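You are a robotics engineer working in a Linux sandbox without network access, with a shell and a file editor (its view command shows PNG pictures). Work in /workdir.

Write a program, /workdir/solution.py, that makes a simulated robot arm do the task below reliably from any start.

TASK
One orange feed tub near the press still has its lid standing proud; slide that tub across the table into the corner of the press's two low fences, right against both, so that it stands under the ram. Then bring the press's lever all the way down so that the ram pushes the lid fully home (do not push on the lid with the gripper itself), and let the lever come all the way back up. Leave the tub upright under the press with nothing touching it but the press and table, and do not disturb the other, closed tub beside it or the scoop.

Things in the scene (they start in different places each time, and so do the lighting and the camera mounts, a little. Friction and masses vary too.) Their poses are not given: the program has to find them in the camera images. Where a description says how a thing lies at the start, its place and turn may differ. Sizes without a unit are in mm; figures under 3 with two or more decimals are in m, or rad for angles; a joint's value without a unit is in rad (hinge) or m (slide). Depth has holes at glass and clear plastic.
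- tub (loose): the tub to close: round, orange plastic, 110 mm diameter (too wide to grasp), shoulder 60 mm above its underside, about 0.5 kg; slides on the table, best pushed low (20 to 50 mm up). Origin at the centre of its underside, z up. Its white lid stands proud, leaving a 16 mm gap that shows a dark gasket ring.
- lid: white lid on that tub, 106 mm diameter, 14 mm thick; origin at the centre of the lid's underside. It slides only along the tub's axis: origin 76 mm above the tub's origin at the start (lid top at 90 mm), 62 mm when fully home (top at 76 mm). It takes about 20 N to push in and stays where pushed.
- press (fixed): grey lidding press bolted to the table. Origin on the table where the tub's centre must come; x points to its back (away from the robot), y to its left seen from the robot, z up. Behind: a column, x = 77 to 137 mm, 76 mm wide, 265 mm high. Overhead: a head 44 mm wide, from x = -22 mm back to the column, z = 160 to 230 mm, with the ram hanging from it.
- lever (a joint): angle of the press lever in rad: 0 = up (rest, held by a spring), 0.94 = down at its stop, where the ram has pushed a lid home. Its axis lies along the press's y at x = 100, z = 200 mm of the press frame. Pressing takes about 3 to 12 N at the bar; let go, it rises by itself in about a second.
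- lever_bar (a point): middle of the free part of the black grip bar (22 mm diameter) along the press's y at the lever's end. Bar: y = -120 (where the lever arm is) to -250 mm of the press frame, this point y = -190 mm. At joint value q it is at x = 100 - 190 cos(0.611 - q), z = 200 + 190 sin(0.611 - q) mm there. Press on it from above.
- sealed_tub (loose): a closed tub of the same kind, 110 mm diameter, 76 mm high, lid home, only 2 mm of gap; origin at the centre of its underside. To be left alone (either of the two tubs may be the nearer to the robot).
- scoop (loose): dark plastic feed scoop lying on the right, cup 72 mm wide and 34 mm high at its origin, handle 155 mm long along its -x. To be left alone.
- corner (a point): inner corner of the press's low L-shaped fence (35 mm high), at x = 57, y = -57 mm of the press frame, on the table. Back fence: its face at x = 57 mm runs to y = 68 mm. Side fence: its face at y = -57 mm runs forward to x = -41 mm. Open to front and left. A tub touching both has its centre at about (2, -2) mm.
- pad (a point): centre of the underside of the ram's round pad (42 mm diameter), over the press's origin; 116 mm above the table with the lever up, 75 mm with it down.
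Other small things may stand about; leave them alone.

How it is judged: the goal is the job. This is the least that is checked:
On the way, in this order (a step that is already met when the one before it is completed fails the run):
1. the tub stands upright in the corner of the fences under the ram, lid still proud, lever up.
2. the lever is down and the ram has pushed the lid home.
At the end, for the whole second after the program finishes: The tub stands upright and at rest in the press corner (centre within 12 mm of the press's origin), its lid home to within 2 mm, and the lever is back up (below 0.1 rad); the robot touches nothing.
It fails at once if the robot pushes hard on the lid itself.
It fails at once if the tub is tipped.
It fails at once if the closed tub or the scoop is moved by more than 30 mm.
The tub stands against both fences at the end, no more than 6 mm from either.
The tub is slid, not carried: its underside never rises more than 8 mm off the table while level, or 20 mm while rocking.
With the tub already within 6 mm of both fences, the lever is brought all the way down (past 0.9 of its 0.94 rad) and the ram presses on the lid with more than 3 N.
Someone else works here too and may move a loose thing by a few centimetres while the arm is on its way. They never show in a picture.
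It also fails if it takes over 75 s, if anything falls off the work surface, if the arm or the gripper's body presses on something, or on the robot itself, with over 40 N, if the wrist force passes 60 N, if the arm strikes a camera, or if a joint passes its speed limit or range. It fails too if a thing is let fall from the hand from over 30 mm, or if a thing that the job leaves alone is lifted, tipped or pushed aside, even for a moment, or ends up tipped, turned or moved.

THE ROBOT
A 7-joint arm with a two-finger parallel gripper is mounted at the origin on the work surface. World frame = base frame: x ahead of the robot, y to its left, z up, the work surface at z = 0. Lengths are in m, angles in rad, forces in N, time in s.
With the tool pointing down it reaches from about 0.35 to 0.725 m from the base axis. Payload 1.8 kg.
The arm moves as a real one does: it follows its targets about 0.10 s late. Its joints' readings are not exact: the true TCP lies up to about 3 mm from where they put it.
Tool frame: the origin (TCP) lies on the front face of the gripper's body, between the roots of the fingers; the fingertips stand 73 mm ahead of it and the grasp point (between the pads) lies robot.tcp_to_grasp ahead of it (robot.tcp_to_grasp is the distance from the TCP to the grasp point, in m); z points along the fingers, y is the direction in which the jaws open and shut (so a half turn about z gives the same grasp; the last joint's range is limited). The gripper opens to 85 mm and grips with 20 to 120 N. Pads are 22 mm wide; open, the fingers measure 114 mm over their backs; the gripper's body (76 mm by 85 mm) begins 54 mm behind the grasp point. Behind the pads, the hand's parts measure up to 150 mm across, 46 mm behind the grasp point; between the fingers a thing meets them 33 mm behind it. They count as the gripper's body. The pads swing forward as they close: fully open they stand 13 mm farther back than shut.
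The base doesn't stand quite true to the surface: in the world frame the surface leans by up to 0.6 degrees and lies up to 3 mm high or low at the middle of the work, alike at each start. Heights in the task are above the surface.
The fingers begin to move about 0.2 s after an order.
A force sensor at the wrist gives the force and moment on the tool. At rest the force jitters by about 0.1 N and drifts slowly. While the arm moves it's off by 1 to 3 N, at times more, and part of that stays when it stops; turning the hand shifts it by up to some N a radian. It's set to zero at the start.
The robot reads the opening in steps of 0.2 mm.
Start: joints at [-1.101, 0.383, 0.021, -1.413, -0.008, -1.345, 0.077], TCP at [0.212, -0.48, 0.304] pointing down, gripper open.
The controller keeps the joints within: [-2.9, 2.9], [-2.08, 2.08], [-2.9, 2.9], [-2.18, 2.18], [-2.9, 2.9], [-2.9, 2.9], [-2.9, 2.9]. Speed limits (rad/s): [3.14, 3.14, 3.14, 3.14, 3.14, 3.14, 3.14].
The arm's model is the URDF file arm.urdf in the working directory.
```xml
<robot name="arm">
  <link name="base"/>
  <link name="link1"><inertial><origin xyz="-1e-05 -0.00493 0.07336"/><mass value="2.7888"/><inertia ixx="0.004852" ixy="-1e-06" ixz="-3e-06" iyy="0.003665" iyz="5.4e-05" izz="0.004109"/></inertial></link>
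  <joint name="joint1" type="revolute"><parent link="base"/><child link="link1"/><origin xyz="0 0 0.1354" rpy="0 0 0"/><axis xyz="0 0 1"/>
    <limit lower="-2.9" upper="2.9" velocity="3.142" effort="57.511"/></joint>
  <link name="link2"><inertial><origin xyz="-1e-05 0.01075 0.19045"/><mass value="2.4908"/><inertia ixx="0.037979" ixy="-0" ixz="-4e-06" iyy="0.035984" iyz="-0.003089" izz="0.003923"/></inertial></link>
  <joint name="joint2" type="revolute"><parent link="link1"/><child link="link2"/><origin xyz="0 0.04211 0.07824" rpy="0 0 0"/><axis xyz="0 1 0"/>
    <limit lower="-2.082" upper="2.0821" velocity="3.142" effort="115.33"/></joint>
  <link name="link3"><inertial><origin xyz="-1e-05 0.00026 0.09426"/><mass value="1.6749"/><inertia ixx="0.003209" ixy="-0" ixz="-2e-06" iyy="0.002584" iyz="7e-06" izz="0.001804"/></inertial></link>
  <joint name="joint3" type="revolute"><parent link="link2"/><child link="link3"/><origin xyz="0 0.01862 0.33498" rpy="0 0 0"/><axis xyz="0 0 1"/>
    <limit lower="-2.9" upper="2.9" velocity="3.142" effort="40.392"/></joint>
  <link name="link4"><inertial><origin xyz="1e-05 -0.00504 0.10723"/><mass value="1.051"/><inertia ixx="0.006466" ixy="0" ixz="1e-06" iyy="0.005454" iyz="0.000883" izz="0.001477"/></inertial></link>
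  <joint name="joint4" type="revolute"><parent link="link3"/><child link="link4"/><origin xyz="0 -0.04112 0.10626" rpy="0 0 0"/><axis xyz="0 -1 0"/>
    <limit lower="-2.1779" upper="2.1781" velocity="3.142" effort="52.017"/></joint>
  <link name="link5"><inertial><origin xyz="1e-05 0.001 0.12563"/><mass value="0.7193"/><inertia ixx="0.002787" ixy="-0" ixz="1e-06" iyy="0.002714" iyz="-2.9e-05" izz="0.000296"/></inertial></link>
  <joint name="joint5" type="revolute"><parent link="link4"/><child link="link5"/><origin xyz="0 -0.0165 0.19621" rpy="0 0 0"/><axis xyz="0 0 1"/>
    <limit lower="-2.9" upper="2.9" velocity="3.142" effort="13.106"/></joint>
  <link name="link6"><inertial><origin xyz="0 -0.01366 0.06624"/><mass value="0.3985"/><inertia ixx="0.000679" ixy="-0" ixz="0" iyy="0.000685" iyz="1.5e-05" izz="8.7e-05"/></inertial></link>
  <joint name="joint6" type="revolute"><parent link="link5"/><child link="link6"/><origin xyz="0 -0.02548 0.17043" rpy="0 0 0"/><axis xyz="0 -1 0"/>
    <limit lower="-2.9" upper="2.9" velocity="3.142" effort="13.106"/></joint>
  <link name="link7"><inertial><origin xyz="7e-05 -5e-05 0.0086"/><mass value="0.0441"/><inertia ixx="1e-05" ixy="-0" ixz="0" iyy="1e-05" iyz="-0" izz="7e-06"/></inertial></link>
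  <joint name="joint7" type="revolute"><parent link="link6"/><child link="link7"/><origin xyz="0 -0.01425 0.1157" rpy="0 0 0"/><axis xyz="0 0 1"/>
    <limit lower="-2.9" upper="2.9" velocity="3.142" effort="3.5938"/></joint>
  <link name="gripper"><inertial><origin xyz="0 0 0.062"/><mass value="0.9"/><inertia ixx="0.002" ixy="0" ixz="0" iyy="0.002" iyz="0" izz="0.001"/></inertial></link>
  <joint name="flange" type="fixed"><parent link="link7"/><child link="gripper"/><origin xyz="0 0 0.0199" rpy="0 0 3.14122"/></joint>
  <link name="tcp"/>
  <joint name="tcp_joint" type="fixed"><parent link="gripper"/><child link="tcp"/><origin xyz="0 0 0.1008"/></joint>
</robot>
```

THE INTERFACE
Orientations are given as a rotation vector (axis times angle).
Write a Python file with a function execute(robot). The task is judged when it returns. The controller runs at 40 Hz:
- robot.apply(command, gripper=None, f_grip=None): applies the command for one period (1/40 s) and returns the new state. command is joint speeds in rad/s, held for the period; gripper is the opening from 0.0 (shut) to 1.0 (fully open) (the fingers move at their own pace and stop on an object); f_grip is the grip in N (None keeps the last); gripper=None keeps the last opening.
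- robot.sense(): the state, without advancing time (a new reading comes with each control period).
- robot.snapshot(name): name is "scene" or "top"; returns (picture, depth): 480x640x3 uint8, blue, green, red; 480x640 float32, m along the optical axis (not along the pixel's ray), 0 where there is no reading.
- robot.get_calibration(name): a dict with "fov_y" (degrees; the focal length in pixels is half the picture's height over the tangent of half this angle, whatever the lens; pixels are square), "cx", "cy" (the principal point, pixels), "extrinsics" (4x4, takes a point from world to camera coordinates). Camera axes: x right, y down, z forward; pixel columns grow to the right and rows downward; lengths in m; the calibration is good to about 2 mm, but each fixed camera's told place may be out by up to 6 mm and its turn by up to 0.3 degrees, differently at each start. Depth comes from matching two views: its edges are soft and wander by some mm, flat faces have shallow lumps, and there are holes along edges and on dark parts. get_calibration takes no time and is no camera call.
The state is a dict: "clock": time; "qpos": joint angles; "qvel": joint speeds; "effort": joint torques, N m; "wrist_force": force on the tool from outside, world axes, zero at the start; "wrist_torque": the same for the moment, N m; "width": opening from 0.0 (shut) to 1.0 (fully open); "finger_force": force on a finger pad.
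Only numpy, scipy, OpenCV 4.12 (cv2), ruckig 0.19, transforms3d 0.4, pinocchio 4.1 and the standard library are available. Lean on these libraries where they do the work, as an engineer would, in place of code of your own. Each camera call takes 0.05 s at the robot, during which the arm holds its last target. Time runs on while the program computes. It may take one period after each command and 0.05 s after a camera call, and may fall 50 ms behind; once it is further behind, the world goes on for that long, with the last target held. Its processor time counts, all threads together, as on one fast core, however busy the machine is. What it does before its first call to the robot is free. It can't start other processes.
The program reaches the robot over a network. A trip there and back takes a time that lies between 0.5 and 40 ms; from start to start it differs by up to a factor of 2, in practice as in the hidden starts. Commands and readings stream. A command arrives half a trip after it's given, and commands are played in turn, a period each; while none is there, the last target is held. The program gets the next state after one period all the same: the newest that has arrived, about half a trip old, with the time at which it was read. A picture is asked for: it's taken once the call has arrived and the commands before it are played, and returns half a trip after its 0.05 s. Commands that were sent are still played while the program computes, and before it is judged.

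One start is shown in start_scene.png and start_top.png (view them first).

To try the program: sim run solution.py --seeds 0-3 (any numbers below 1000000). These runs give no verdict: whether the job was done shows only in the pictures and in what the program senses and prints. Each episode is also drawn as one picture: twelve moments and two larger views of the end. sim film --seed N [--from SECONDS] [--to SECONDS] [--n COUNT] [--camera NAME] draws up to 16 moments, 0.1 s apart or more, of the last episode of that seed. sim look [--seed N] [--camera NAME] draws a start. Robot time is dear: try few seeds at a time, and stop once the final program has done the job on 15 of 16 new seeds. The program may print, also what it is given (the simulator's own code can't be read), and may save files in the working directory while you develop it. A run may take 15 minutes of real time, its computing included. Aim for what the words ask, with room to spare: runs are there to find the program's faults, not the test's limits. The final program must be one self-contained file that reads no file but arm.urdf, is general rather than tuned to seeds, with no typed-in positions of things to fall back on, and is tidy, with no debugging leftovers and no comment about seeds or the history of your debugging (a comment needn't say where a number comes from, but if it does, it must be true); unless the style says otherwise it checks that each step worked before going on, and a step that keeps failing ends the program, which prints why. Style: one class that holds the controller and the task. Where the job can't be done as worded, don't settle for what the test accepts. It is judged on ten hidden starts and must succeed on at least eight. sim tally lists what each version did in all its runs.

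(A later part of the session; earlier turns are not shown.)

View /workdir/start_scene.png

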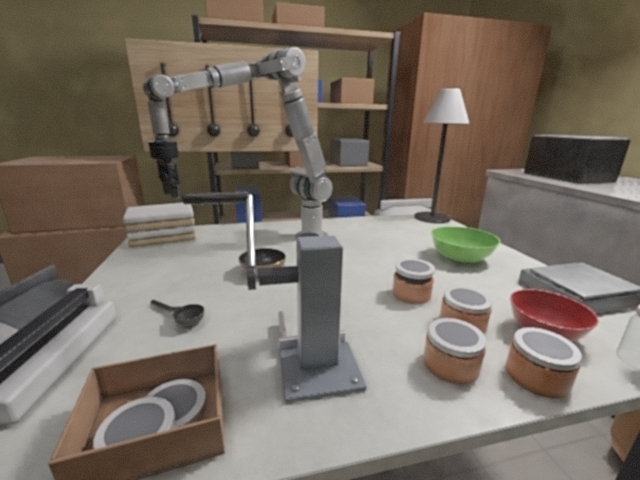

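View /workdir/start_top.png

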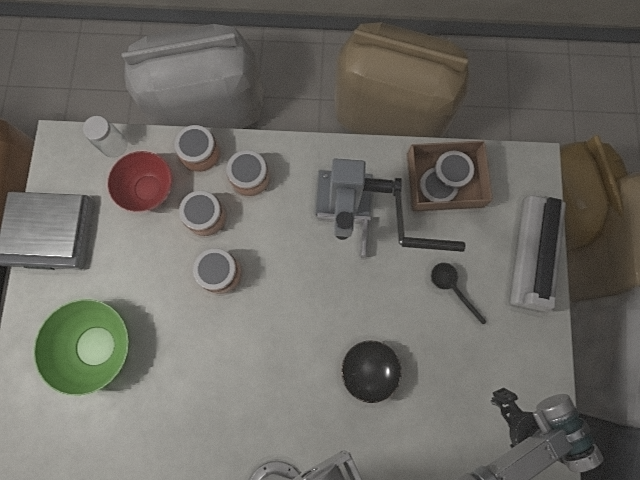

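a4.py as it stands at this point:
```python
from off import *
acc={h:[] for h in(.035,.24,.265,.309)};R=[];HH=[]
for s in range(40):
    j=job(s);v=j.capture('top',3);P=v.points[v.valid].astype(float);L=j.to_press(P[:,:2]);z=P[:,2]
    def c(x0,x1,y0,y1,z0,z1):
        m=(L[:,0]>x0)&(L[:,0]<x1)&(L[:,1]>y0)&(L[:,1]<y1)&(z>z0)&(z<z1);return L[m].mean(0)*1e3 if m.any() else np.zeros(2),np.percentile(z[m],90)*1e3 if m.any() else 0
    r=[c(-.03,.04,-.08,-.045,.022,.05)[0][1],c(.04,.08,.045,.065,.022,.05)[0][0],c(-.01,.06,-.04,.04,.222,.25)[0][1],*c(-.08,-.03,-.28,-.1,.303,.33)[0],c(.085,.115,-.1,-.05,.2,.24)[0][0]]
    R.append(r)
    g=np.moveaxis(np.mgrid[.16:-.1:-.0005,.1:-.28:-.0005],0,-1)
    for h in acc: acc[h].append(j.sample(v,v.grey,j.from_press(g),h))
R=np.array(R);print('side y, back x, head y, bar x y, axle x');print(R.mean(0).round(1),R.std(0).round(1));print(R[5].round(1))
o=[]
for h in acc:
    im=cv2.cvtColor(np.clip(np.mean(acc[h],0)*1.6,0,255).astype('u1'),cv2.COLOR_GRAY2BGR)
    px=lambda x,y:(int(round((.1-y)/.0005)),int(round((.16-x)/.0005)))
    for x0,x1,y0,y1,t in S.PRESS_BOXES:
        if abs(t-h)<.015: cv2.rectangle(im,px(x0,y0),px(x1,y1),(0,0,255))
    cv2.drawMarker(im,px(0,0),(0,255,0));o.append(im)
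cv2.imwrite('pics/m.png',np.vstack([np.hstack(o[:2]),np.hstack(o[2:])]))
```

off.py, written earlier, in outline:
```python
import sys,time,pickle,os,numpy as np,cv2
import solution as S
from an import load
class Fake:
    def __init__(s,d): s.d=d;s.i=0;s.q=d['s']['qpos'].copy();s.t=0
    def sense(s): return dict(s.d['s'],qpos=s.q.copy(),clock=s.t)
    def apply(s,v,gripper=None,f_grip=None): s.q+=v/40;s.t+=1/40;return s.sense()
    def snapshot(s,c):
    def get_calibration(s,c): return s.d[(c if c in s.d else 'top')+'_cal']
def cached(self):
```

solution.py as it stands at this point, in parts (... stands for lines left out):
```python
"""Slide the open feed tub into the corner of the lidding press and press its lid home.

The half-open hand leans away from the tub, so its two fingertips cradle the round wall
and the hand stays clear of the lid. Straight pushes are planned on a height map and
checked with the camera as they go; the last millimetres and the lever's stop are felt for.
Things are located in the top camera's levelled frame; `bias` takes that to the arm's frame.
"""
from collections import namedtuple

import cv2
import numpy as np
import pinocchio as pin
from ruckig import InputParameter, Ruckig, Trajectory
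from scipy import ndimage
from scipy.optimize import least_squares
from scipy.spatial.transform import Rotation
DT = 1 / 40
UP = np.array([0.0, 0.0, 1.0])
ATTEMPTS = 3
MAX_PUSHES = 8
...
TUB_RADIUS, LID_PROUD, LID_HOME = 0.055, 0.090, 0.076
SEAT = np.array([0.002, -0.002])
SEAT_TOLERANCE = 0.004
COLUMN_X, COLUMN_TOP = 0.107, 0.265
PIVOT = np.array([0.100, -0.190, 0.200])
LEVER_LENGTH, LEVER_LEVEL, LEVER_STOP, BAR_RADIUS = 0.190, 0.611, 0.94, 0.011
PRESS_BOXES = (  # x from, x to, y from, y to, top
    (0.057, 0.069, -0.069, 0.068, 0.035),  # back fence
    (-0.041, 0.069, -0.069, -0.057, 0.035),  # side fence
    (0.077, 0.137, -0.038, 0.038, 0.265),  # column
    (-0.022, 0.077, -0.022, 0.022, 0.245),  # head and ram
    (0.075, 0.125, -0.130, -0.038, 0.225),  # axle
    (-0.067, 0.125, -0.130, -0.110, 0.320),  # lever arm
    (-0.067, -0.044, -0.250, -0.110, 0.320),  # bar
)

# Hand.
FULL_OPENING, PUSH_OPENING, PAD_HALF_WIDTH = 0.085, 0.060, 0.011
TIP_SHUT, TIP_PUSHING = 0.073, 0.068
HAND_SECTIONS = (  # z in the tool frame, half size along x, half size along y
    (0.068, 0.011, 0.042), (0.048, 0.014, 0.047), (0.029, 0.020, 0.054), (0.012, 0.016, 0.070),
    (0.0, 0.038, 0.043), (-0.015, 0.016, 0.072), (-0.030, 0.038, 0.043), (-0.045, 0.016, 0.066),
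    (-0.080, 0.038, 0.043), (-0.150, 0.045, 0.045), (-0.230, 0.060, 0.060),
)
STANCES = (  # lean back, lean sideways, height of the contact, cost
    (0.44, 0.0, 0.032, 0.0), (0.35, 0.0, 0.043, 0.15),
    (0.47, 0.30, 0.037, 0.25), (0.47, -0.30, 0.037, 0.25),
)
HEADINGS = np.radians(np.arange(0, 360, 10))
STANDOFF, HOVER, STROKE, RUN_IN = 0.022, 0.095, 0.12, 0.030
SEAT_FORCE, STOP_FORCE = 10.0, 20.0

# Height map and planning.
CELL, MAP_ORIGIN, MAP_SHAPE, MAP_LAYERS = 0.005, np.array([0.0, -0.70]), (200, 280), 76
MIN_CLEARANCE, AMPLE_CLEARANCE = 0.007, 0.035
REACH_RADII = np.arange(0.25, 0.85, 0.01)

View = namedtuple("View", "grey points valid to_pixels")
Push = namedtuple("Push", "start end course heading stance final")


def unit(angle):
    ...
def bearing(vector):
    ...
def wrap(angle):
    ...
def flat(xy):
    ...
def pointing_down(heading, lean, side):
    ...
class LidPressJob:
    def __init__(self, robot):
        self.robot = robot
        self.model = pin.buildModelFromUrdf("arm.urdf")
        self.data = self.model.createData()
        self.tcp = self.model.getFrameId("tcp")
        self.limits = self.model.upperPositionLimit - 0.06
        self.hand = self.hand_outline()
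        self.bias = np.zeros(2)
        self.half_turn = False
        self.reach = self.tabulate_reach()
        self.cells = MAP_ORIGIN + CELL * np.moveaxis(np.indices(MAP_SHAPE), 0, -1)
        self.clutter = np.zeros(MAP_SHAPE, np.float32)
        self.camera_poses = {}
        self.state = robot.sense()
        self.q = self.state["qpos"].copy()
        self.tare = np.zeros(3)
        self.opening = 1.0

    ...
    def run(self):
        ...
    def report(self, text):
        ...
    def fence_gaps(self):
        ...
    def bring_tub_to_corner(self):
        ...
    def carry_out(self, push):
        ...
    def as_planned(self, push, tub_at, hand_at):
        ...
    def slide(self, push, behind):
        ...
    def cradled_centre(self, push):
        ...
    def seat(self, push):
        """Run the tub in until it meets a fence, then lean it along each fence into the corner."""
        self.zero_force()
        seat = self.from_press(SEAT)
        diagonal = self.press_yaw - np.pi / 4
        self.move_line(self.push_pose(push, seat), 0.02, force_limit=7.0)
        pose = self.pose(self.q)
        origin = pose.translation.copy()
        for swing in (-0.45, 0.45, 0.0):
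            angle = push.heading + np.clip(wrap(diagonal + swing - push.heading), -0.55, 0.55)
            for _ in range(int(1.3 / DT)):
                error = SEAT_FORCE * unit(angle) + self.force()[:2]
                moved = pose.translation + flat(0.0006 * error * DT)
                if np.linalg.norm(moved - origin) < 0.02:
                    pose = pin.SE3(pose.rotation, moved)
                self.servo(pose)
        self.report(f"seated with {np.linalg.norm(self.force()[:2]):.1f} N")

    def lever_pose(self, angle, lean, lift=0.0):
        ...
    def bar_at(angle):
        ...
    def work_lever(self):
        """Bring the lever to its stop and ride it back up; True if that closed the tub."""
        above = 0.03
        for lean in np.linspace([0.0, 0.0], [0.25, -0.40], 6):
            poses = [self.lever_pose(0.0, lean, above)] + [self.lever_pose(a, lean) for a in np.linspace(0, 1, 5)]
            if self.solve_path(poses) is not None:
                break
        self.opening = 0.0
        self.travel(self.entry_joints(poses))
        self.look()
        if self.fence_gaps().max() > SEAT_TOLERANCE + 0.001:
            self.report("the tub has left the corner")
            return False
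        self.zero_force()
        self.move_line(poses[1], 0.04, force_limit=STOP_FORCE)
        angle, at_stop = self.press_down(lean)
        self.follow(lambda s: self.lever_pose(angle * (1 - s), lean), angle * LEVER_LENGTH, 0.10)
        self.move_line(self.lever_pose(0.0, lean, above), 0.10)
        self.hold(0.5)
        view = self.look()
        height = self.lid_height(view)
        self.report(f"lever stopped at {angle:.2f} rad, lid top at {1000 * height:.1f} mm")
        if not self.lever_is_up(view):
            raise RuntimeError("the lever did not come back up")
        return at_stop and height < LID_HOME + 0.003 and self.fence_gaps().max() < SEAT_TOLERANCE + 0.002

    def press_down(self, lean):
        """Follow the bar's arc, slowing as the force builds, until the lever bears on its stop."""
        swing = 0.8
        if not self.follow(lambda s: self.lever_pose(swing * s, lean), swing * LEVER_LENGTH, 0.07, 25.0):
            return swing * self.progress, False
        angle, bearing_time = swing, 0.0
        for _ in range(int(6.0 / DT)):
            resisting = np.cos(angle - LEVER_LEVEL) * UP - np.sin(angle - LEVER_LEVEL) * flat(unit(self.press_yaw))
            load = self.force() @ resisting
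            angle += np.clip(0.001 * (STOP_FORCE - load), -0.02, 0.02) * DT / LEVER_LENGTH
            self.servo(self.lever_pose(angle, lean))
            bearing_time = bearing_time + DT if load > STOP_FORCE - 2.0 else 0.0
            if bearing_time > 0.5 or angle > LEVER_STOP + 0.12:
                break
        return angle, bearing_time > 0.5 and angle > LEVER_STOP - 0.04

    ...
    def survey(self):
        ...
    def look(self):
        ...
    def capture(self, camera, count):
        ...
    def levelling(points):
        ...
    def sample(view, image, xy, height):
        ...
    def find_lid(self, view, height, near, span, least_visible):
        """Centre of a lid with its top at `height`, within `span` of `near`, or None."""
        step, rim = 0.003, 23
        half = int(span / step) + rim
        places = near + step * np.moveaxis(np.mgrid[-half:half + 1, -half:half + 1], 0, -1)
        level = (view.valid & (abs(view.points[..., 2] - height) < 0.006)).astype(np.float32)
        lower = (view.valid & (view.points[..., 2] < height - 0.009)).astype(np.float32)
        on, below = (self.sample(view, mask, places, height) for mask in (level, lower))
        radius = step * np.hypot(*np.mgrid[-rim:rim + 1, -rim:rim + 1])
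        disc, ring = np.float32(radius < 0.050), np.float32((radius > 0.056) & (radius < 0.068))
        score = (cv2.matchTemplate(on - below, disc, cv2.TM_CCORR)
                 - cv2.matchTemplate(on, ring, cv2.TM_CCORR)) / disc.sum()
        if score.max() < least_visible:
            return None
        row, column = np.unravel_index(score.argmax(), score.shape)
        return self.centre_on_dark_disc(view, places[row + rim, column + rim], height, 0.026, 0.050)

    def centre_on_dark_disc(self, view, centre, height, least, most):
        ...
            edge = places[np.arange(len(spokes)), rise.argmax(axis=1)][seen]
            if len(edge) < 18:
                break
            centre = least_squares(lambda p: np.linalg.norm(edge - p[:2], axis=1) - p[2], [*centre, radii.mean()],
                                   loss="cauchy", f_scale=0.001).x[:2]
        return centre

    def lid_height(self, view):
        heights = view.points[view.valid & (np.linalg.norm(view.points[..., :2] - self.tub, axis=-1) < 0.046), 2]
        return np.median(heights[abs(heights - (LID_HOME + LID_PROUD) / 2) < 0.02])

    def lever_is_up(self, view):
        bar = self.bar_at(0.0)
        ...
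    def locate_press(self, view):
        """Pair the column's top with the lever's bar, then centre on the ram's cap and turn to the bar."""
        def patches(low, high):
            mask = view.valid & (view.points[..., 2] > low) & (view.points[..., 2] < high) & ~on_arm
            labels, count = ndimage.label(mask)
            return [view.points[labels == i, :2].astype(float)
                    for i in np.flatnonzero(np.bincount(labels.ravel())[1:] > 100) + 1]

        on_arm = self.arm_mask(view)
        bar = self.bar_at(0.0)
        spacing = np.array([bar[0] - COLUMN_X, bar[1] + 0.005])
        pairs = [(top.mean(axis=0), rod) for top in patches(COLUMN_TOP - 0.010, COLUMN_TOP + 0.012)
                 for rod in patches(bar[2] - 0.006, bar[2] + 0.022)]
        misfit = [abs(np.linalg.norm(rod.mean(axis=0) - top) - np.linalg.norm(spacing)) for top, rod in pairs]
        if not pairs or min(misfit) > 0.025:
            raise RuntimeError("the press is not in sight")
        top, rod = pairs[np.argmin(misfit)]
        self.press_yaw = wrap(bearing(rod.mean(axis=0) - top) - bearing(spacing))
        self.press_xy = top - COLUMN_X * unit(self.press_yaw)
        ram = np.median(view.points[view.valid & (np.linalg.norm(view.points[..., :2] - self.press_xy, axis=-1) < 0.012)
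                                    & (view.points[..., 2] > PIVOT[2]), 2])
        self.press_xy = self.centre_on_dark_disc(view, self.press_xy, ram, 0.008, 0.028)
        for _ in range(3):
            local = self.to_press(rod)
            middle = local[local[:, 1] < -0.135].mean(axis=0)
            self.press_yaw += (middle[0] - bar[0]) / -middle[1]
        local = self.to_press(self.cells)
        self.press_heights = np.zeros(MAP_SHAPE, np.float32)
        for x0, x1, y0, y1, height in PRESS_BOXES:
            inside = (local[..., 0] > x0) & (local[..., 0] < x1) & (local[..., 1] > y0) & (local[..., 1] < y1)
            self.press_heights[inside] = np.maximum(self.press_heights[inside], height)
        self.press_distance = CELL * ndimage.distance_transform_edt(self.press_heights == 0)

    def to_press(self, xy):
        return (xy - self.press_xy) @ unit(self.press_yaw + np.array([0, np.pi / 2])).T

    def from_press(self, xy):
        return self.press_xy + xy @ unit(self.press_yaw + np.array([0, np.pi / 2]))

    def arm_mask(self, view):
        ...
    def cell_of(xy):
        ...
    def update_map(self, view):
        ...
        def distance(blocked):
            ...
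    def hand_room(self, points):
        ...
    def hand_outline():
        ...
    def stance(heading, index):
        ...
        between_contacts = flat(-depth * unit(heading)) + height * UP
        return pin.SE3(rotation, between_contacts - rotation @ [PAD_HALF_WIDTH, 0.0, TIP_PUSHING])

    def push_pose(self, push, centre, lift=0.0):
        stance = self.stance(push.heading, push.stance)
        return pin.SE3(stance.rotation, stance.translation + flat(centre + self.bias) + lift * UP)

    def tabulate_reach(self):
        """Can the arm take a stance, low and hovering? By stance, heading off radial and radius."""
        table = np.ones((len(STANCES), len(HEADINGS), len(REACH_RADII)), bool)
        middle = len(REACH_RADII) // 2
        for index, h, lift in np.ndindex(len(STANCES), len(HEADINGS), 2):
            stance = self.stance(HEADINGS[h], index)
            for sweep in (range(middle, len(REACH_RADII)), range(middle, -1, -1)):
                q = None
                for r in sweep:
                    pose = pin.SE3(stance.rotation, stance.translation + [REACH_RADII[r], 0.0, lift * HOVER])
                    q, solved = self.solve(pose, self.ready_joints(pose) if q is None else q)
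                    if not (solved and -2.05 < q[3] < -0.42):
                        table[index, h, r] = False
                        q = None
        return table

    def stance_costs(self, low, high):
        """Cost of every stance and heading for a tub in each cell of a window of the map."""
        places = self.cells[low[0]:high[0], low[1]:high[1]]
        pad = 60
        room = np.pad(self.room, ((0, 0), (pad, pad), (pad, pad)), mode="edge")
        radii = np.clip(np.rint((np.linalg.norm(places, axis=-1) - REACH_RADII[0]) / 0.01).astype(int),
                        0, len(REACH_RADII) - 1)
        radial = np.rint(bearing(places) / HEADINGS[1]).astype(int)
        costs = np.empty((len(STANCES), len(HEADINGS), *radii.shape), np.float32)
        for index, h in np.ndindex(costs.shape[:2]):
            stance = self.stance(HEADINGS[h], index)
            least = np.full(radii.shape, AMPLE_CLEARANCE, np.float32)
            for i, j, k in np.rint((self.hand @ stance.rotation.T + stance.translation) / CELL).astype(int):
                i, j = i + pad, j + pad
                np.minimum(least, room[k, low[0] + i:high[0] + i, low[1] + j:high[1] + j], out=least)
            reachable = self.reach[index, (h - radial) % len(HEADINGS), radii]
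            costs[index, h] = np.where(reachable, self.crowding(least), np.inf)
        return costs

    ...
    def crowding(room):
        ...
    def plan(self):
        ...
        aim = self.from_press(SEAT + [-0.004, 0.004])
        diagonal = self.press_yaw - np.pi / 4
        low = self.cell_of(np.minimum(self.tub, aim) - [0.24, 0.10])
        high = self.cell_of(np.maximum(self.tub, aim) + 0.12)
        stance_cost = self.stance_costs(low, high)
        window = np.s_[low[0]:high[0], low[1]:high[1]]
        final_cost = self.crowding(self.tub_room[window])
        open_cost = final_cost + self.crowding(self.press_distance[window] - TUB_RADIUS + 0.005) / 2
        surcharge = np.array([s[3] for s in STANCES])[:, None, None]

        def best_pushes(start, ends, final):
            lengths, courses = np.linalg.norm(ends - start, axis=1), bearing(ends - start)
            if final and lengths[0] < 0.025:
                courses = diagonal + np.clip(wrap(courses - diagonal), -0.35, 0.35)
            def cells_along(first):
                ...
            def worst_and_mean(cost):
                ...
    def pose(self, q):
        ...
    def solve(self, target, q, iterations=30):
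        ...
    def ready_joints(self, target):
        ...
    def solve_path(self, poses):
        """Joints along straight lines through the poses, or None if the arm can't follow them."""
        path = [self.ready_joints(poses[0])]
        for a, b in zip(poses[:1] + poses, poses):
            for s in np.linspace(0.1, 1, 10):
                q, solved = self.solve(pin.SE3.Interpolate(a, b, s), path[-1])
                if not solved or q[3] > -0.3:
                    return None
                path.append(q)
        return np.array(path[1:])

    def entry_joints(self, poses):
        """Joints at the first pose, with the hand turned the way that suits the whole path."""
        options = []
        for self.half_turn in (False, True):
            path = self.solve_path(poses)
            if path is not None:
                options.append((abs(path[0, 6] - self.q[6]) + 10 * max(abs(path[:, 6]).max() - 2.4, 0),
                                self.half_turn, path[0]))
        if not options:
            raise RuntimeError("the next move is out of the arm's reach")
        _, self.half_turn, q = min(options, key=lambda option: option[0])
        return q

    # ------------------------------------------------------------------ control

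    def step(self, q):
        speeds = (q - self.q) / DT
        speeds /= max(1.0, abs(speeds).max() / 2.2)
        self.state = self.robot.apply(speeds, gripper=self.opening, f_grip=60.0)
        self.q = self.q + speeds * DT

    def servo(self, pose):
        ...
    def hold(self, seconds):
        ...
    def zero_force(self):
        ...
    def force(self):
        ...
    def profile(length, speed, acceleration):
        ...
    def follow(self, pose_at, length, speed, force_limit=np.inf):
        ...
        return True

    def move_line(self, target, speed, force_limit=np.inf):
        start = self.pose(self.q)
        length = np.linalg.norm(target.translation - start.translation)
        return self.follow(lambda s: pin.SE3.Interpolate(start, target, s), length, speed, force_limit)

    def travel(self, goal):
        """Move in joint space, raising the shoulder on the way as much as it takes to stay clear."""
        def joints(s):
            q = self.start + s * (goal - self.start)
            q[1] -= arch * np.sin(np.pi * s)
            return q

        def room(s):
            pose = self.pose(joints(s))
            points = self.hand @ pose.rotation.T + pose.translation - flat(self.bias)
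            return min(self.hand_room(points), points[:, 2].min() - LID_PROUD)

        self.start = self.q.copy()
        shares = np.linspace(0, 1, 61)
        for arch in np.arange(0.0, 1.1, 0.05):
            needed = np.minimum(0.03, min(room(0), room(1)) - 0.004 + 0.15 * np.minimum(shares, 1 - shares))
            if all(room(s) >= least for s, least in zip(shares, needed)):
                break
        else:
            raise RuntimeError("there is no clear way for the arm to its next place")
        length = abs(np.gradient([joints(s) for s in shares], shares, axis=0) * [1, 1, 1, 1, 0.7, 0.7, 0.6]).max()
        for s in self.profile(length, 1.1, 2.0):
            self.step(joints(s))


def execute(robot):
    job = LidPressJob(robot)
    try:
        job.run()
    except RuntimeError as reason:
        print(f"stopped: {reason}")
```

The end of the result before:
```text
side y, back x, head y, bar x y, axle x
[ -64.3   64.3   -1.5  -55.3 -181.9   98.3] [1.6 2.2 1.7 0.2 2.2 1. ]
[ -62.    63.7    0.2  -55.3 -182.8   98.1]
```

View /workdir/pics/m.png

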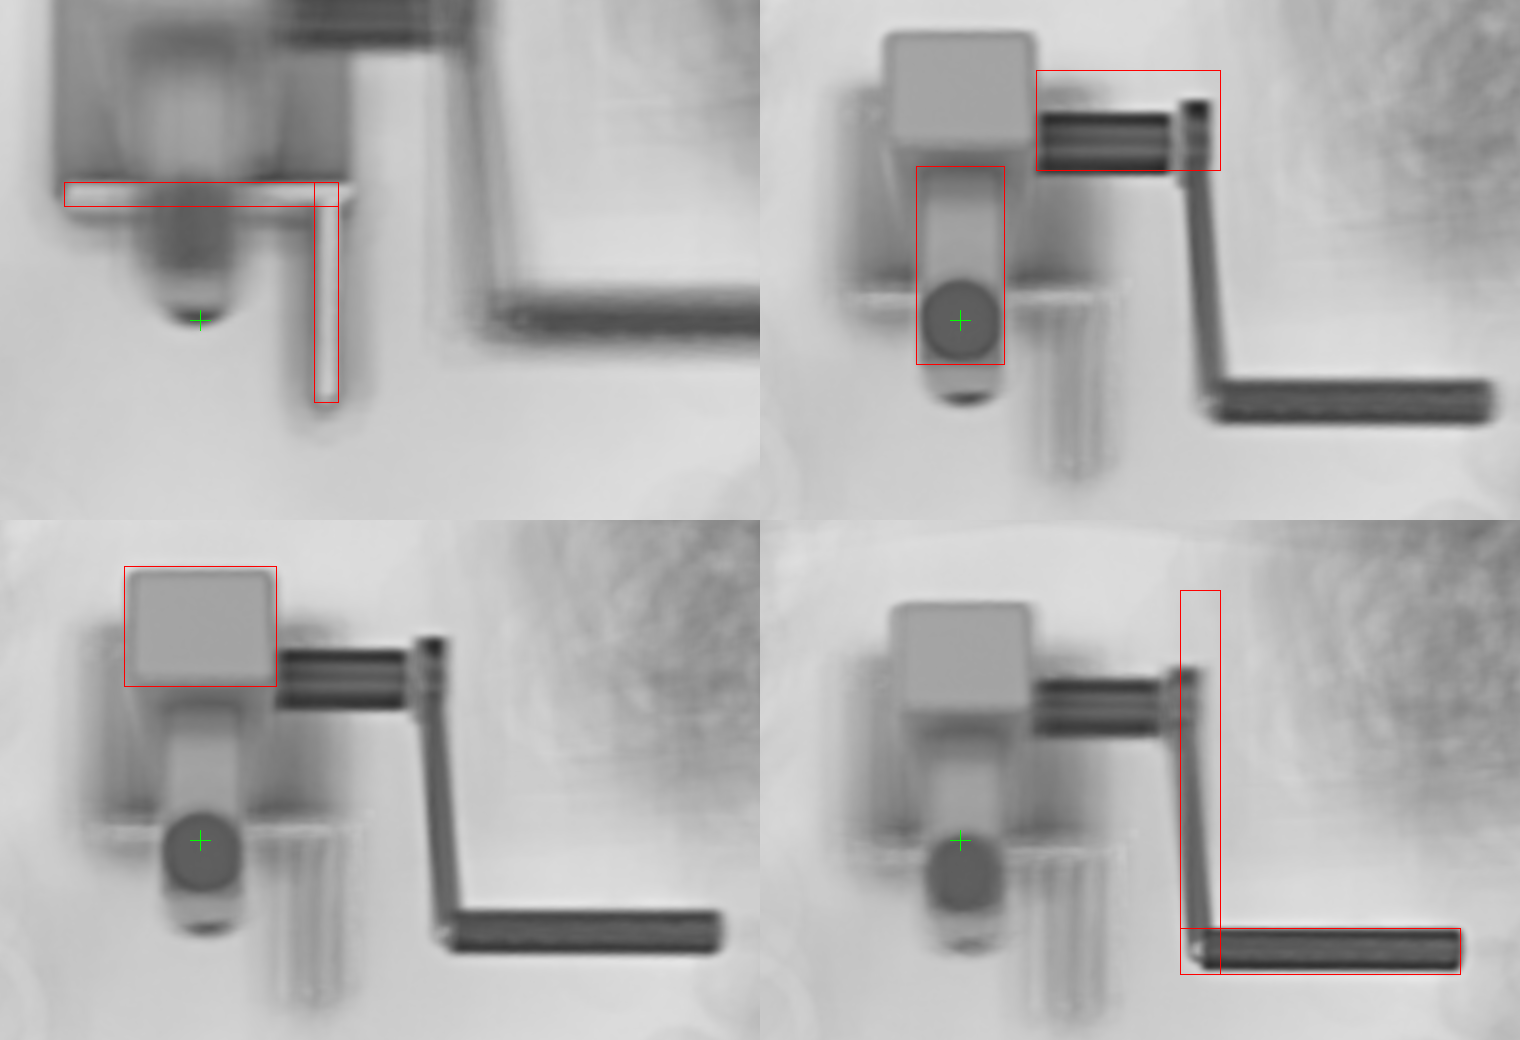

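```bash
cd /workdir; python3 - <<'E'
s=open('solution.py').read()
a=s.index("        return self.centre_on_dark_disc");b=s.index("    def lid_height")
s=s[:a]+'''        centre = places[row + rim, column + rim]
        # Depth edges are soft: refine on the edge between the lid's dark middle and white border.
        spokes, radii = unit(np.linspace(0, 2 * np.pi, 72, endpoint=False)), np.arange(0.026, 0.050, 0.0005)
        for _ in range(2):
            places = centre + spokes[:, None] * radii[:, None]
            seen = self.sample(view, level, places, height)[:, 8:-12].min(axis=1) > 0.5
            if seen.sum() < 18:
                break
            edge = self.rising_edges(view, places[seen], height)
            centre = least_squares(lambda p: np.linalg.norm(edge - p[:2], axis=1) - p[2], [*centre, radii.mean()],
                                   loss="cauchy", f_scale=0.001).x[:2]
        return centre

    def rising_edges(self, view, lines, height):
        """On each line of places, the place where the picture brightens most steeply."""
        rise = ndimage.gaussian_filter1d(self.sample(view, view.grey, lines, height), 3, order=1, mode="nearest")
        return lines[np.arange(len(lines)), rise.argmax(axis=1)]

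'''+s[b:]
a=s.index("        ram = np.median(");b=s.index("        local = self.to_press(self.cells)")
s=s[:a]+'''        for _ in range(2):
            self.fit_press_outline(view)
'''+s[b:]
s=s.replace('''then centre on the ram's cap and turn to the bar."""''','''then refine on their outlines."""''')
s=s.replace('''    def to_press(self, xy):''','''    def fit_press_outline(self, view):
        """Shift and turn the press onto the edges that its dark parts make against the table."""
        rows, misses = [], []
        for first, last, height, outward in PRESS_EDGES:
            model, outward = np.linspace(first, last, 12), np.array(outward)
            lines = self.from_press(model[:, None] + np.arange(-0.008, 0.008, 0.0005)[:, None] * outward)
            misses.append((self.to_press(self.rising_edges(view, lines, height)) - model) @ outward)
            rows.append(np.c_[np.tile(outward, (12, 1)), model @ [outward[1], -outward[0]]])
        rows, misses = np.vstack(rows), np.concatenate(misses)
        change = least_squares(lambda p: rows @ p - misses, np.zeros(3), loss="soft_l1", f_scale=0.001).x
        self.press_xy, self.press_yaw = self.from_press(change[:2]), self.press_yaw + change[2]

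    def to_press(self, xy):''')
s=s.replace('''
# Hand.''','''PRESS_EDGES = (  # from, to, height, outward direction
    ((0.137, -0.030), (0.137, 0.030), 0.265, (1, 0)),  # column
    ((0.110, 0.038), (0.131, 0.038), 0.265, (0, 1)),
    ((0.120, -0.038), (0.131, -0.038), 0.265, (0, -1)),
    ((-0.0446, -0.135), (-0.0446, -0.245), 0.309, (1, 0)),  # bar
    ((-0.0666, -0.135), (-0.0666, -0.245), 0.309, (-1, 0)),
    ((-0.060, -0.250), (-0.051, -0.250), 0.318, (0, -1)),
)

# Hand.''')
open('solution.py','w').write(s)
E
cat >> a4.py <<'E'
from scipy.ndimage import gaussian_filter1d as g1
r=[]
for a,b in zip(acc[.035],acc[.24]):
    ys=.1-np.arange(760)*.0005;xs=.16-np.arange(520)*.0005
    p=g1(a[260:380].mean(0),2);m=(ys<-.054)&(ys>-.073);y=ys[m][p[m].argmax()]
    p=g1(b[:,190:210].mean(1),2,order=1);m=abs(xs)<.026
    r.append([y*1e3,(xs[m][p[m].argmax()]+xs[m][p[m].argmin()])*500])
r=np.array(r);print('rgb fence y, cap x',r.mean(0),r.std(0),r.min(0),r.max(0))
E
python3 a4.py
```

View /workdir/pics/m.png

```text
side y, back x, head y, bar x y, axle x
[ -63.9   64.6   -1.2  -55.7 -181.3   98.3] [1.2 1.5 1.  0.6 1.8 0.9]
[ -63.4   64.9   -1.2  -56.2 -183.6   98.2]
rgb fence y, cap x [-62.3625  -1.5625] [3.83077587 5.45485735] [-72.5  -20.75] [-54.5   4.5]
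```

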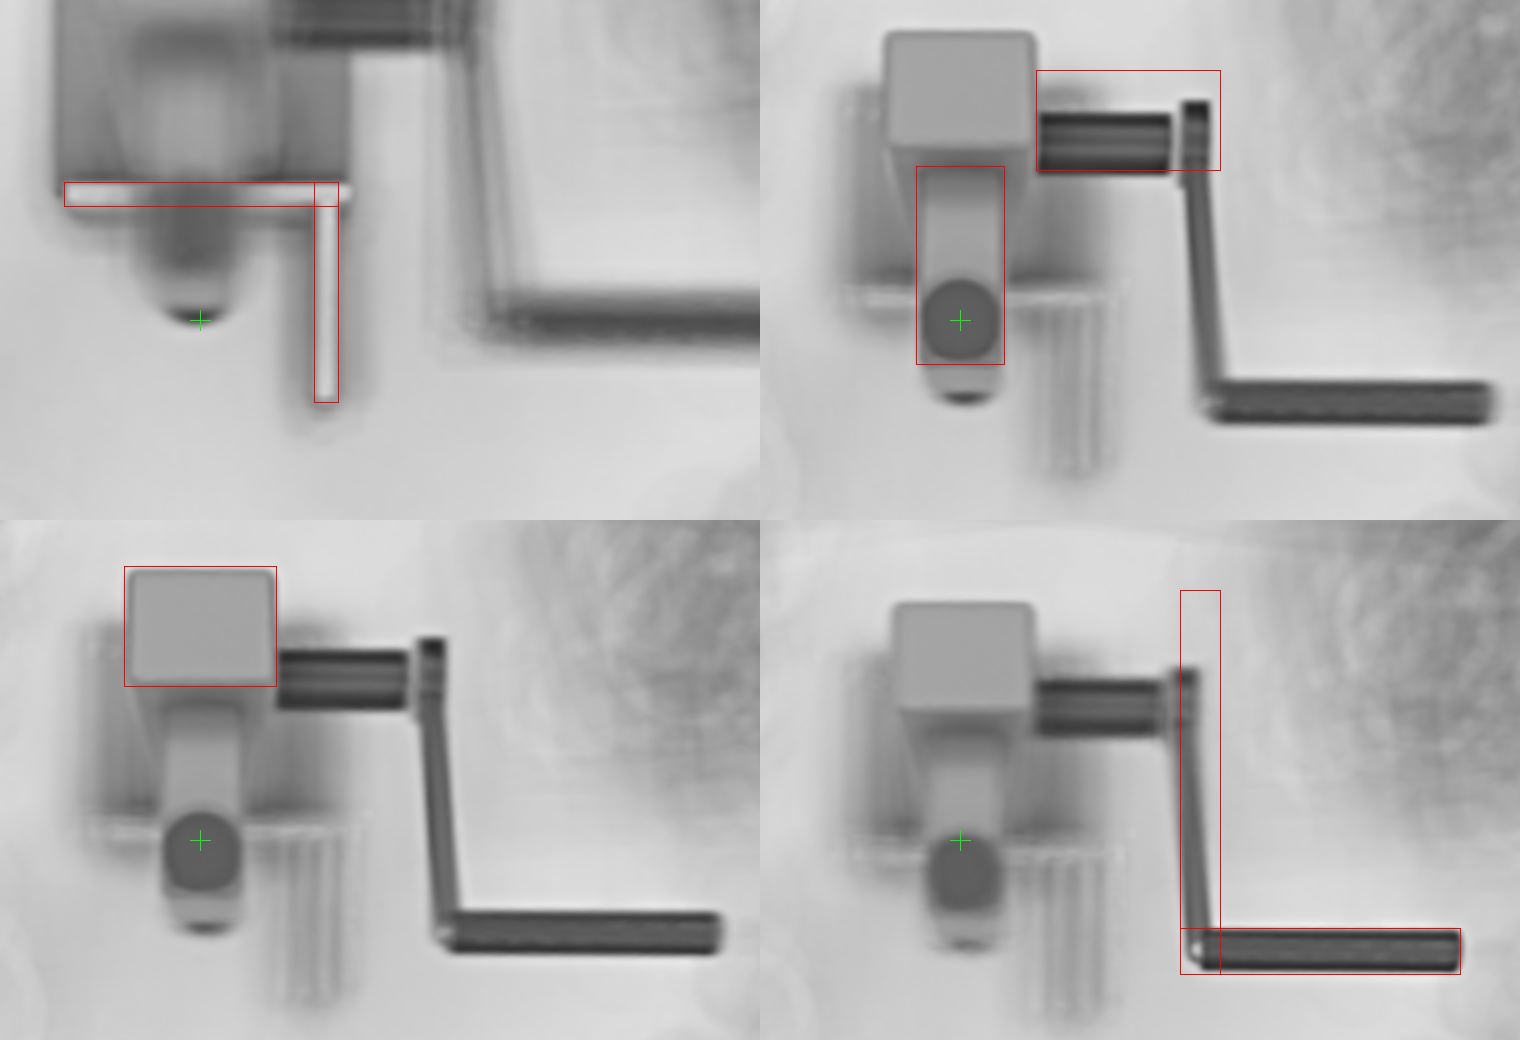

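```bash
cd /workdir; python3 - <<'E'
s=open('solution.py').read()
def rep(a,b):
    global s
    assert s.count(a)==1,(a,s.count(a)); s=s.replace(a,b)
def between(a,b,new):
    global s
    i=s.index(a);j=s.index(b,i);s=s[:i]+new+s[j:]
rep("from collections import namedtuple","from collections import deque, namedtuple")
rep("        self.tare = np.zeros(3)\n","        self.recent = deque([self.q] * 5, maxlen=5)\n        self.trim = np.zeros(7)\n        self.tare = np.zeros(3)\n")
between("    def step(self, q):","    def hold(",'''    def step(self, q, trimming=True):
        """Aim at joints q for one period.

        The arm sags by some millimetres, so at low speed a trim slowly closes the gap between
        the readings and the targets of 0.1 s ago. It is frozen while leaning on something fixed.
        """
        change = q - self.q
        self.q = self.q + change / max(1.0, abs(change).max() / (2.2 * DT))
        trim = self.trim
        if trimming and abs(np.diff(self.recent, axis=0)).max() < 0.5 * DT:
            trim = np.clip(trim + 2.0 * DT * (self.recent[0] - self.state["qpos"]), -0.03, 0.03)
        speeds = (self.q - self.recent[-1] + trim - self.trim) / DT
        self.state = self.robot.apply(speeds, gripper=self.opening, f_grip=60.0)
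        self.recent.append(self.q)
        self.trim = trim

    def servo(self, pose, trimming=True):
        self.step(self.solve(pose, self.q, 5)[0], trimming)

''')
rep("error = SEAT_FORCE * unit(angle) + self.force()[:2]\n                moved = pose.translation + flat(0.0006 * error * DT)",
    "moved = pose.translation + 0.0015 * DT * (SEAT_FORCE * flat(unit(angle)) + self.force())")
rep("                self.servo(pose)\n","                self.servo(pose, trimming=False)\n")
rep("range(int(1.3 / DT))","range(int(1.1 / DT))")
rep("            self.servo(self.lever_pose(angle, lean))\n","            self.servo(self.lever_pose(angle, lean), trimming=False)\n")
rep("np.clip(0.001 * (STOP_FORCE - load), -0.02, 0.02)","np.clip(0.0015 * (STOP_FORCE - load), -0.025, 0.025)")
between("    def travel(","def execute",'''    def travel(self, goal):
        """Move in joint space, raising and drawing in the arm on the way as much as it takes to stay clear."""
        start = self.q
        shares = np.linspace(0, 1, 61)

        def joints(s):
            return start + s ** 3 * (10 - 15 * s + 6 * s * s) * (goal - start) + arch * np.sin(np.pi * s)

        def room(q):
            pose = self.pose(q)
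            points = self.hand @ pose.rotation.T + pose.translation - flat(self.bias)
            return min(self.hand_room(points), points[:, 2].min() - LID_PROUD)

        needed = np.minimum.reduce([np.full(len(shares), 0.03), room(start) - 0.008 + 0.15 * shares,
                                    room(goal) - 0.008 + 0.15 * (1 - shares)])
        for size, fold in product(np.arange(0.0, 1.1, 0.05), (0.0, 0.6)):
            arch = -size * np.array([0.0, 1.0, 0.0, fold, 0.0, 0.0, 0.0])
            path = np.array([joints(s) for s in shares])
            if np.all(abs(path) <= self.limits) and all(room(q) >= least for q, least in zip(path, needed)):
                break
        else:
            raise RuntimeError("there is no clear way for the arm to its next place")
        covered = np.r_[0.0, np.linalg.norm(np.diff(path, axis=0) * [1, 1, 1, 1, 0.5, 0.5, 0.5], axis=1).cumsum()]
        for share in self.profile(covered[-1], 1.2, 2.0):
            self.step(joints(np.interp(share * covered[-1], covered, shares)))


''')
rep("from collections import deque, namedtuple\n","from collections import deque, namedtuple\nfrom itertools import product\n")
# low parts of the press, for the tub
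rep("""        for x0, x1, y0, y1, height in PRESS_BOXES:
            inside =""","""        fences = np.zeros(MAP_SHAPE, bool)
        for x0, x1, y0, y1, height in PRESS_BOXES:
            inside =""")
rep("""            self.press_heights[inside] = np.maximum(self.press_heights[inside], height)
""","""            self.press_heights[inside] = np.maximum(self.press_heights[inside], height)
            fences |= inside & (height < LID_HOME)
        self.fence_room = CELL * ndimage.distance_transform_edt(~fences) - TUB_RADIUS
""")
rep("    (0.077, 0.137, -0.038, 0.038, 0.265),  # column\n","    (0.069, 0.190, -0.075, 0.075, 0.015),  # foot\n    (0.077, 0.137, -0.038, 0.038, 0.265),  # column\n")
rep("self.crowding(self.press_distance[window] - TUB_RADIUS + 0.005) / 2","self.crowding(self.fence_room[window] + 0.004) / 3")
between("    def tabulate_reach","    def stance_costs",'''    def tabulate_reach(self):
        """Cost of the arm's stretch in a stance, low or hovering, by stance, heading off radial and radius."""
        table = np.zeros((len(STANCES), len(REACH_HEADINGS), len(REACH_RADII)), np.float32)
        middle = len(REACH_RADII) // 2
        for index, h, lift in np.ndindex(*table.shape[:2], 2):
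            stance = self.stance(REACH_HEADINGS[h], index)
            for sweep in (range(middle, len(REACH_RADII)), range(middle, -1, -1)):
                q = None
                for r in sweep:
                    pose = pin.SE3(stance.rotation, stance.translation + [REACH_RADII[r], 0.0, lift * HOVER])
                    q, solved = self.solve(pose, self.ready_joints(pose) if q is None else q, 15)
                    cost = 10 * max(q[3] + 0.65, 0.0) ** 2
                    if not (solved and -2.09 < q[3] < -0.40):
                        q, cost = None, np.inf
                    table[index, h, r] = max(table[index, h, r], cost)
        return table

''')
rep("REACH_RADII = np.arange(0.25, 0.85, 0.01)","REACH_RADII, REACH_HEADINGS = np.arange(0.30, 0.80, 0.01), np.radians(np.arange(0, 360, 5))")
rep("        radial = np.rint(bearing(places) / HEADINGS[1]).astype(int)\n","        off_radial = np.rint((HEADINGS[:, None, None] - bearing(places)) / REACH_HEADINGS[1]).astype(int)\n")
rep("""            reachable = self.reach[index, (h - radial) % len(HEADINGS), radii]
            costs[index, h] = np.where(reachable, self.crowding(least), np.inf)
""","""            costs[index, h] = self.crowding(least) + self.reach[index, off_radial[h] % len(REACH_HEADINGS), radii]
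""")
rep("q[3] > -0.3:","q[3] > -0.2:")
rep("""        for lean in np.linspace([0.0, 0.0], [0.25, -0.40], 6):""","""        for lean in np.linspace([0.0, 0.0], [0.25, -0.40], 6):""")
rep("""            if self.solve_path(poses) is not None:
                break
""","""            path = self.solve_path(poses)
            if path is not None and path[:, 3].max() < -0.55:
                break
""")
open('solution.py','w').write(s)
E
rm data/reach*; cat > dry.py <<'E'
from off import *
import sys
for s in range(40):
    j=job(s);txt=''
    try:
        for n in range(6):
            p=j.plan()[0];b=p.start-S.STANDOFF*S.unit(p.course)
            poses=[j.push_pose(p,a,l) for a,l in((b,S.HOVER),(b,0),(p.end,0),(p.end-.015*S.unit(p.course),S.HOVER))]
            t=j.robot.t;j.travel(j.entry_joints(poses));txt+=' T%.1f'%(j.robot.t-t)
            for P in poses[1:]: j.move_line(P,.1)
            e=np.linalg.norm(j.pose(j.q).translation-P.translation);txt+=' e%.0f q7 %.1f|'%(e*1e3,j.q[6])
            j.tub=p.end
            if p.final:break
        for lean in np.linspace([0.0, 0.0], [0.25, -0.40], 6):
            poses = [j.lever_pose(0.0, lean, .03)] + [j.lever_pose(a, lean) for a in np.linspace(0, 1, 5)]
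            path = j.solve_path(poses)
            if path is not None and path[:, 3].max() < -0.55: break
        t=j.robot.t;j.travel(j.entry_joints(poses));txt+=' lever T%.1f lean %s q3 %.2f %.2f q6 %.2f'%(j.robot.t-t,lean.round(2),path[:,3].max(),path[:,3].min(),abs(path[:,5]).min())
    except RuntimeError as e: txt+=' '+str(e)
    print(s,txt)
E
export OMP_NUM_THREADS=1 OPENBLAS_NUM_THREADS=1; python3 off.py; python3 dry.py
```

```text
reach 6.9944117069244385
0 7.2 0.4 [ 0.625 -0.072] -6 [-4. -1.]  | c-64 h-74 s0 L126 room 33/29 q3 0.0 q6 1.31 | c-102 h-104 s2 L190 room 35/73 q3 0.1 q6 1.05 | c-59 h-54 s0 L55 room 21/148 q3 0.1 q6 0.68
no way to the corner leaves the other things untouched
1 0.2 0.5 [0.598 0.017] 8 [ 3. -6.] 
2 0.2 0.5 [ 0.61  -0.141] -6 [-6.  3.]  | c-81 h-74 s1 L139 room 7/45 q3 0.0 q6 1.22 | c-103 h-94 s0 L223 room 34/62 q3 0.1 q6 1.10 | c-54 h-54 s0 L56 room 21/170 q3 0.1 q6 0.59
3 0.2 0.2 [ 0.594 -0.103] 7 [-0.  2.]  | c-105 h-107 s1 L286 room 33/38 q3 0.0 q6 1.07 | c-56 h-57 s0 L49 room 22/174 q3 0.1 q6 0.48
4 0.2 0.1 [ 0.653 -0.03 ] 0 [-2. -2.]  | c-84 h-70 s0 L257 room 21/57 q3 0.1 q6 0.90
5 0.1 0.1 [ 0.62  -0.056] -2 [-0. -1.]  | c-66 h-58 s0 L194 room 21/47 q3 0.1 q6 0.69
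no way to the corner leaves the other things untouched
6 0.2 0.4 [ 0.641 -0.057] 1 [ 2. -0.] 
7 0.1 0.2 [ 0.643 -0.085] -13 [-3.  3.]  | c-87 h-77 s2 L278 room 26/41 q3 0.1 q6 0.75 | c-51 h-47 s0 L37 room 18/208 q3 0.1 q6 0.69
8 0.1 0.1 [ 0.605 -0.047] 2 [ 0. -0.]  | c-79 h-72 s2 L190 room 21/30 q3 0.2 q6 0.43
9 0.1 0.1 [ 0.622 -0.118] 4 [0. 0.]  | c-97 h-84 s0 L246 room 34/30 q3 0.1 q6 0.89 | c-55 h-54 s0 L142 room 22/177 q3 0.1 q6 0.50
10 0.1 0.5 [ 0.621 -0.096] -9 [-0. -0.]  | c-49 h-51 s0 L141 room 34/43 q3 0.0 q6 1.10 | c-103 h-91 s2 L242 room 24/71 q3 0.1 q6 0.87 | c-55 h-51 s0 L54 room 22/150 q3 0.1 q6 0.65
11 0.1 0.1 [ 0.605 -0.082] -11 [-0.  0.]  | c-100 h-109 s1 L126 room 17/39 q3 0.0 q6 1.20 | c-38 h-49 s0 L300 room 22/117 q3 0.1 q6 0.65
12 0.1 0.2 [0.597 0.032] -6 [-0. -0.]  | c-95 h-94 s1 L144 room 19/13 q3 0.0 q6 1.26 | c-84 h-84 s3 L36 room 15/22 q3 0.0 q6 1.56
13 0.2 0.1 [ 0.655 -0.049] 0 [-0.  0.]  | c-90 h-80 s1 L280 room 7/40 q3 0.0 q6 1.03 | c-64 h-60 s0 L41 room 26/138 q3 0.1 q6 0.75
14 0.1 0.1 [ 0.653 -0.059] 6 [-0. -0.]  | c-68 h-56 s0 L248 room 22/29 q3 0.1 q6 0.60
15 0.1 0.1 [ 0.635 -0.015] -11 [ 0. -0.]  | c-39 h-39 s0 L183 room 18/40 q3 0.1 q6 0.63
16 0.2 0.1 [ 0.631 -0.15 ] 5 [-0. -0.]  | c-121 h-115 s0 L169 room 32/32 q3 0.0 q6 1.23 | c-61 h-55 s0 L272 room 22/65 q3 0.1 q6 0.49
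17 0.1 0.1 [ 0.629 -0.061] 3 [-0.  0.]  | c-55 h-53 s0 L284 room 21/85 q3 0.1 q6 0.57
18 0.1 0.3 [ 0.642 -0.007] -6 [-0.  0.]  | c-93 h-84 s2 L103 room 35/17 q3 0.1 q6 0.86 | c-30 h-34 s1 L187 room 11/16 q3 0.1 q6 0.57
19 0.2 0.1 [0.617 0.011] -4 [-0.  0.]  | c-86 h-86 s0 L100 room 34/40 q3 0.0 q6 1.20 | c-49 h-46 s0 L194 room 25/37 q3 0.1 q6 0.64
20 0.1 0.1 [ 0.617 -0.099] -4 [ 0. -0.]  | c-60 h-56 s0 L321 room 27/69 q3 0.1 q6 0.65
21 0.1 0.1 [ 0.668 -0.054] -8 [-0.  0.]  | c-57 h-52 s0 L319 room 21/54 q3 0.1 q6 0.77
22 0.2 0.2 [ 0.601 -0.101] 8 [ 0. -0.]  | c-101 h-98 s0 L262 room 35/45 q3 0.1 q6 0.99 | c-57 h-58 s0 L105 room 22/173 q3 0.1 q6 0.49
23 0.2 0.3 [ 0.658 -0.039] -5 [0. 0.]  | c-92 h-85 s2 L270 room 11/55 q3 0.1 q6 0.82 | c-49 h-55 s0 L27 room 26/127 q3 0.1 q6 0.77
24 0.1 0.3 [ 0.637 -0.039] 5 [ 0. -0.]  | c-92 h-85 s1 L41 room 35/70 q3 0.0 q6 1.35 | c-120 h-105 s2 L181 room 35/73 q3 0.1 q6 0.94 | c-57 h-55 s0 L48 room 22/106 q3 0.1 q6 0.60
25 0.1 0.3 [ 0.614 -0.143] 3 [ 0. -0.]  | c-105 h-103 s2 L342 room 16/28 q3 0.1 q6 0.76 | c-25 h-33 s0 L17 room 26/162 q3 0.2 q6 0.18
26 0.1 0.1 [ 0.598 -0.074] 3 [0. 0.]  | c-70 h-63 s0 L306 room 20/27 q3 0.1 q6 0.64
27 0.1 0.1 [ 0.662 -0.098] -6 [-0.  0.]  | c-88 h-94 s1 L213 room 29/42 q3 0.0 q6 1.20 | c-54 h-54 s0 L110 room 22/147 q3 0.1 q6 0.71
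28 0.2 0.3 [ 0.645 -0.067] -11 [-0. -0.]  | c-38 h-39 s0 L68 room 33/41 q3 0.1 q6 1.06 | c-82 h-69 s1 L321 room 11/25 q3 0.0 q6 1.00
29 0.1 0.1 [ 0.605 -0.011] 11 [-0. -0.]  | c-60 h-61 s0 L229 room 21/50 q3 0.1 q6 0.60
30 0.1 0.1 [ 0.614 -0.1  ] 0 [ 0. -0.]  | c-80 h-70 s2 L296 room 25/21 q3 0.2 q6 0.36
31 0.2 0.1 [ 0.608 -0.069] 3 [ 0. -0.]  | c-67 h-53 s0 L275 room 25/82 q3 0.1 q6 0.53
32 0.1 0.1 [ 0.588 -0.017] 2 [0. 0.]  | c-100 h-92 s0 L106 room 34/35 q3 0.1 q6 1.10 | c-54 h-52 s0 L179 room 25/50 q3 0.1 q6 0.57
33 0.2 0.3 [ 0.615 -0.09 ] -11 [0. 0.]  | c-44 h-39 s1 L108 room 27/37 q3 0.0 q6 0.97 | c-97 h-89 s2 L237 room 29/73 q3 0.1 q6 0.87 | c-59 h-59 s0 L40 room 20/139 q3 0.1 q6 0.78
34 0.1 0.1 [ 0.633 -0.021] 0 [-0. -0.]  | c-71 h-60 s0 L256 room 21/32 q3 0.1 q6 0.75
35 0.1 0.1 [ 0.608 -0.056] 5 [-0.  0.]  | c-90 h-85 s2 L202 room 35/36 q3 0.1 q6 0.61 | c-55 h-55 s0 L64 room 22/163 q3 0.1 q6 0.55
36 0.2 0.2 [ 0.648 -0.043] 6 [0. 0.]  | c-97 h-96 s0 L214 room 25/40 q3 0.0 q6 1.14 | c-61 h-56 s0 L27 room 22/115 q3 0.1 q6 0.61
37 0.1 0.1 [ 0.639 -0.091] -4 [0. 0.]  | c-107 h-106 s0 L89 room 35/40 q3 0.0 q6 1.37 | c-57 h-56 s0 L295 room 21/43 q3 0.1 q6 0.68
38 0.1 0.1 [ 0.642 -0.149] -1 [-0. -0.]  | c-70 h-59 s0 L291 room 27/58 q3 0.1 q6 0.64
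39 0.1 0.1 [ 0.617 -0.035] 2 [-0. -0.]  | c-65 h-62 s0 L236 room 21/55 q3 0.1 q6 0.71
0  T2.7 e0 q7 -1.1| T1.2 e0 q7 -0.6| T1.3 e0 q7 -1.5| the next move is out of the arm's reach
1  no way to the corner leaves the other things untouched
2  T2.7 e0 q7 -1.2| T1.3 e0 q7 -1.0| T1.3 e0 q7 -1.6| lever T2.4 lean [0. 0.] q3 -0.67 -1.69 q6 0.70
3  T2.6 e0 q7 -1.1| T1.4 e0 q7 -1.7| lever T2.6 lean [0. 0.] q3 -0.56 -1.58 q6 0.80
Traceback (most recent call last):
  File "/workdir/dry.py", line 18, in <module>
    t=j.robot.t;j.travel(j.entry_joints(poses));txt+=' lever T%.1f lean %s q3 %.2f %.2f q6 %.2f'%(j.robot.t-t,lean.round(2),path[:,3].max(),path[:,3].min(),abs(path[:,5]).min())
                                                                                                                            ~~~~^^^^^
TypeError: 'NoneType' object is not subscriptable
```

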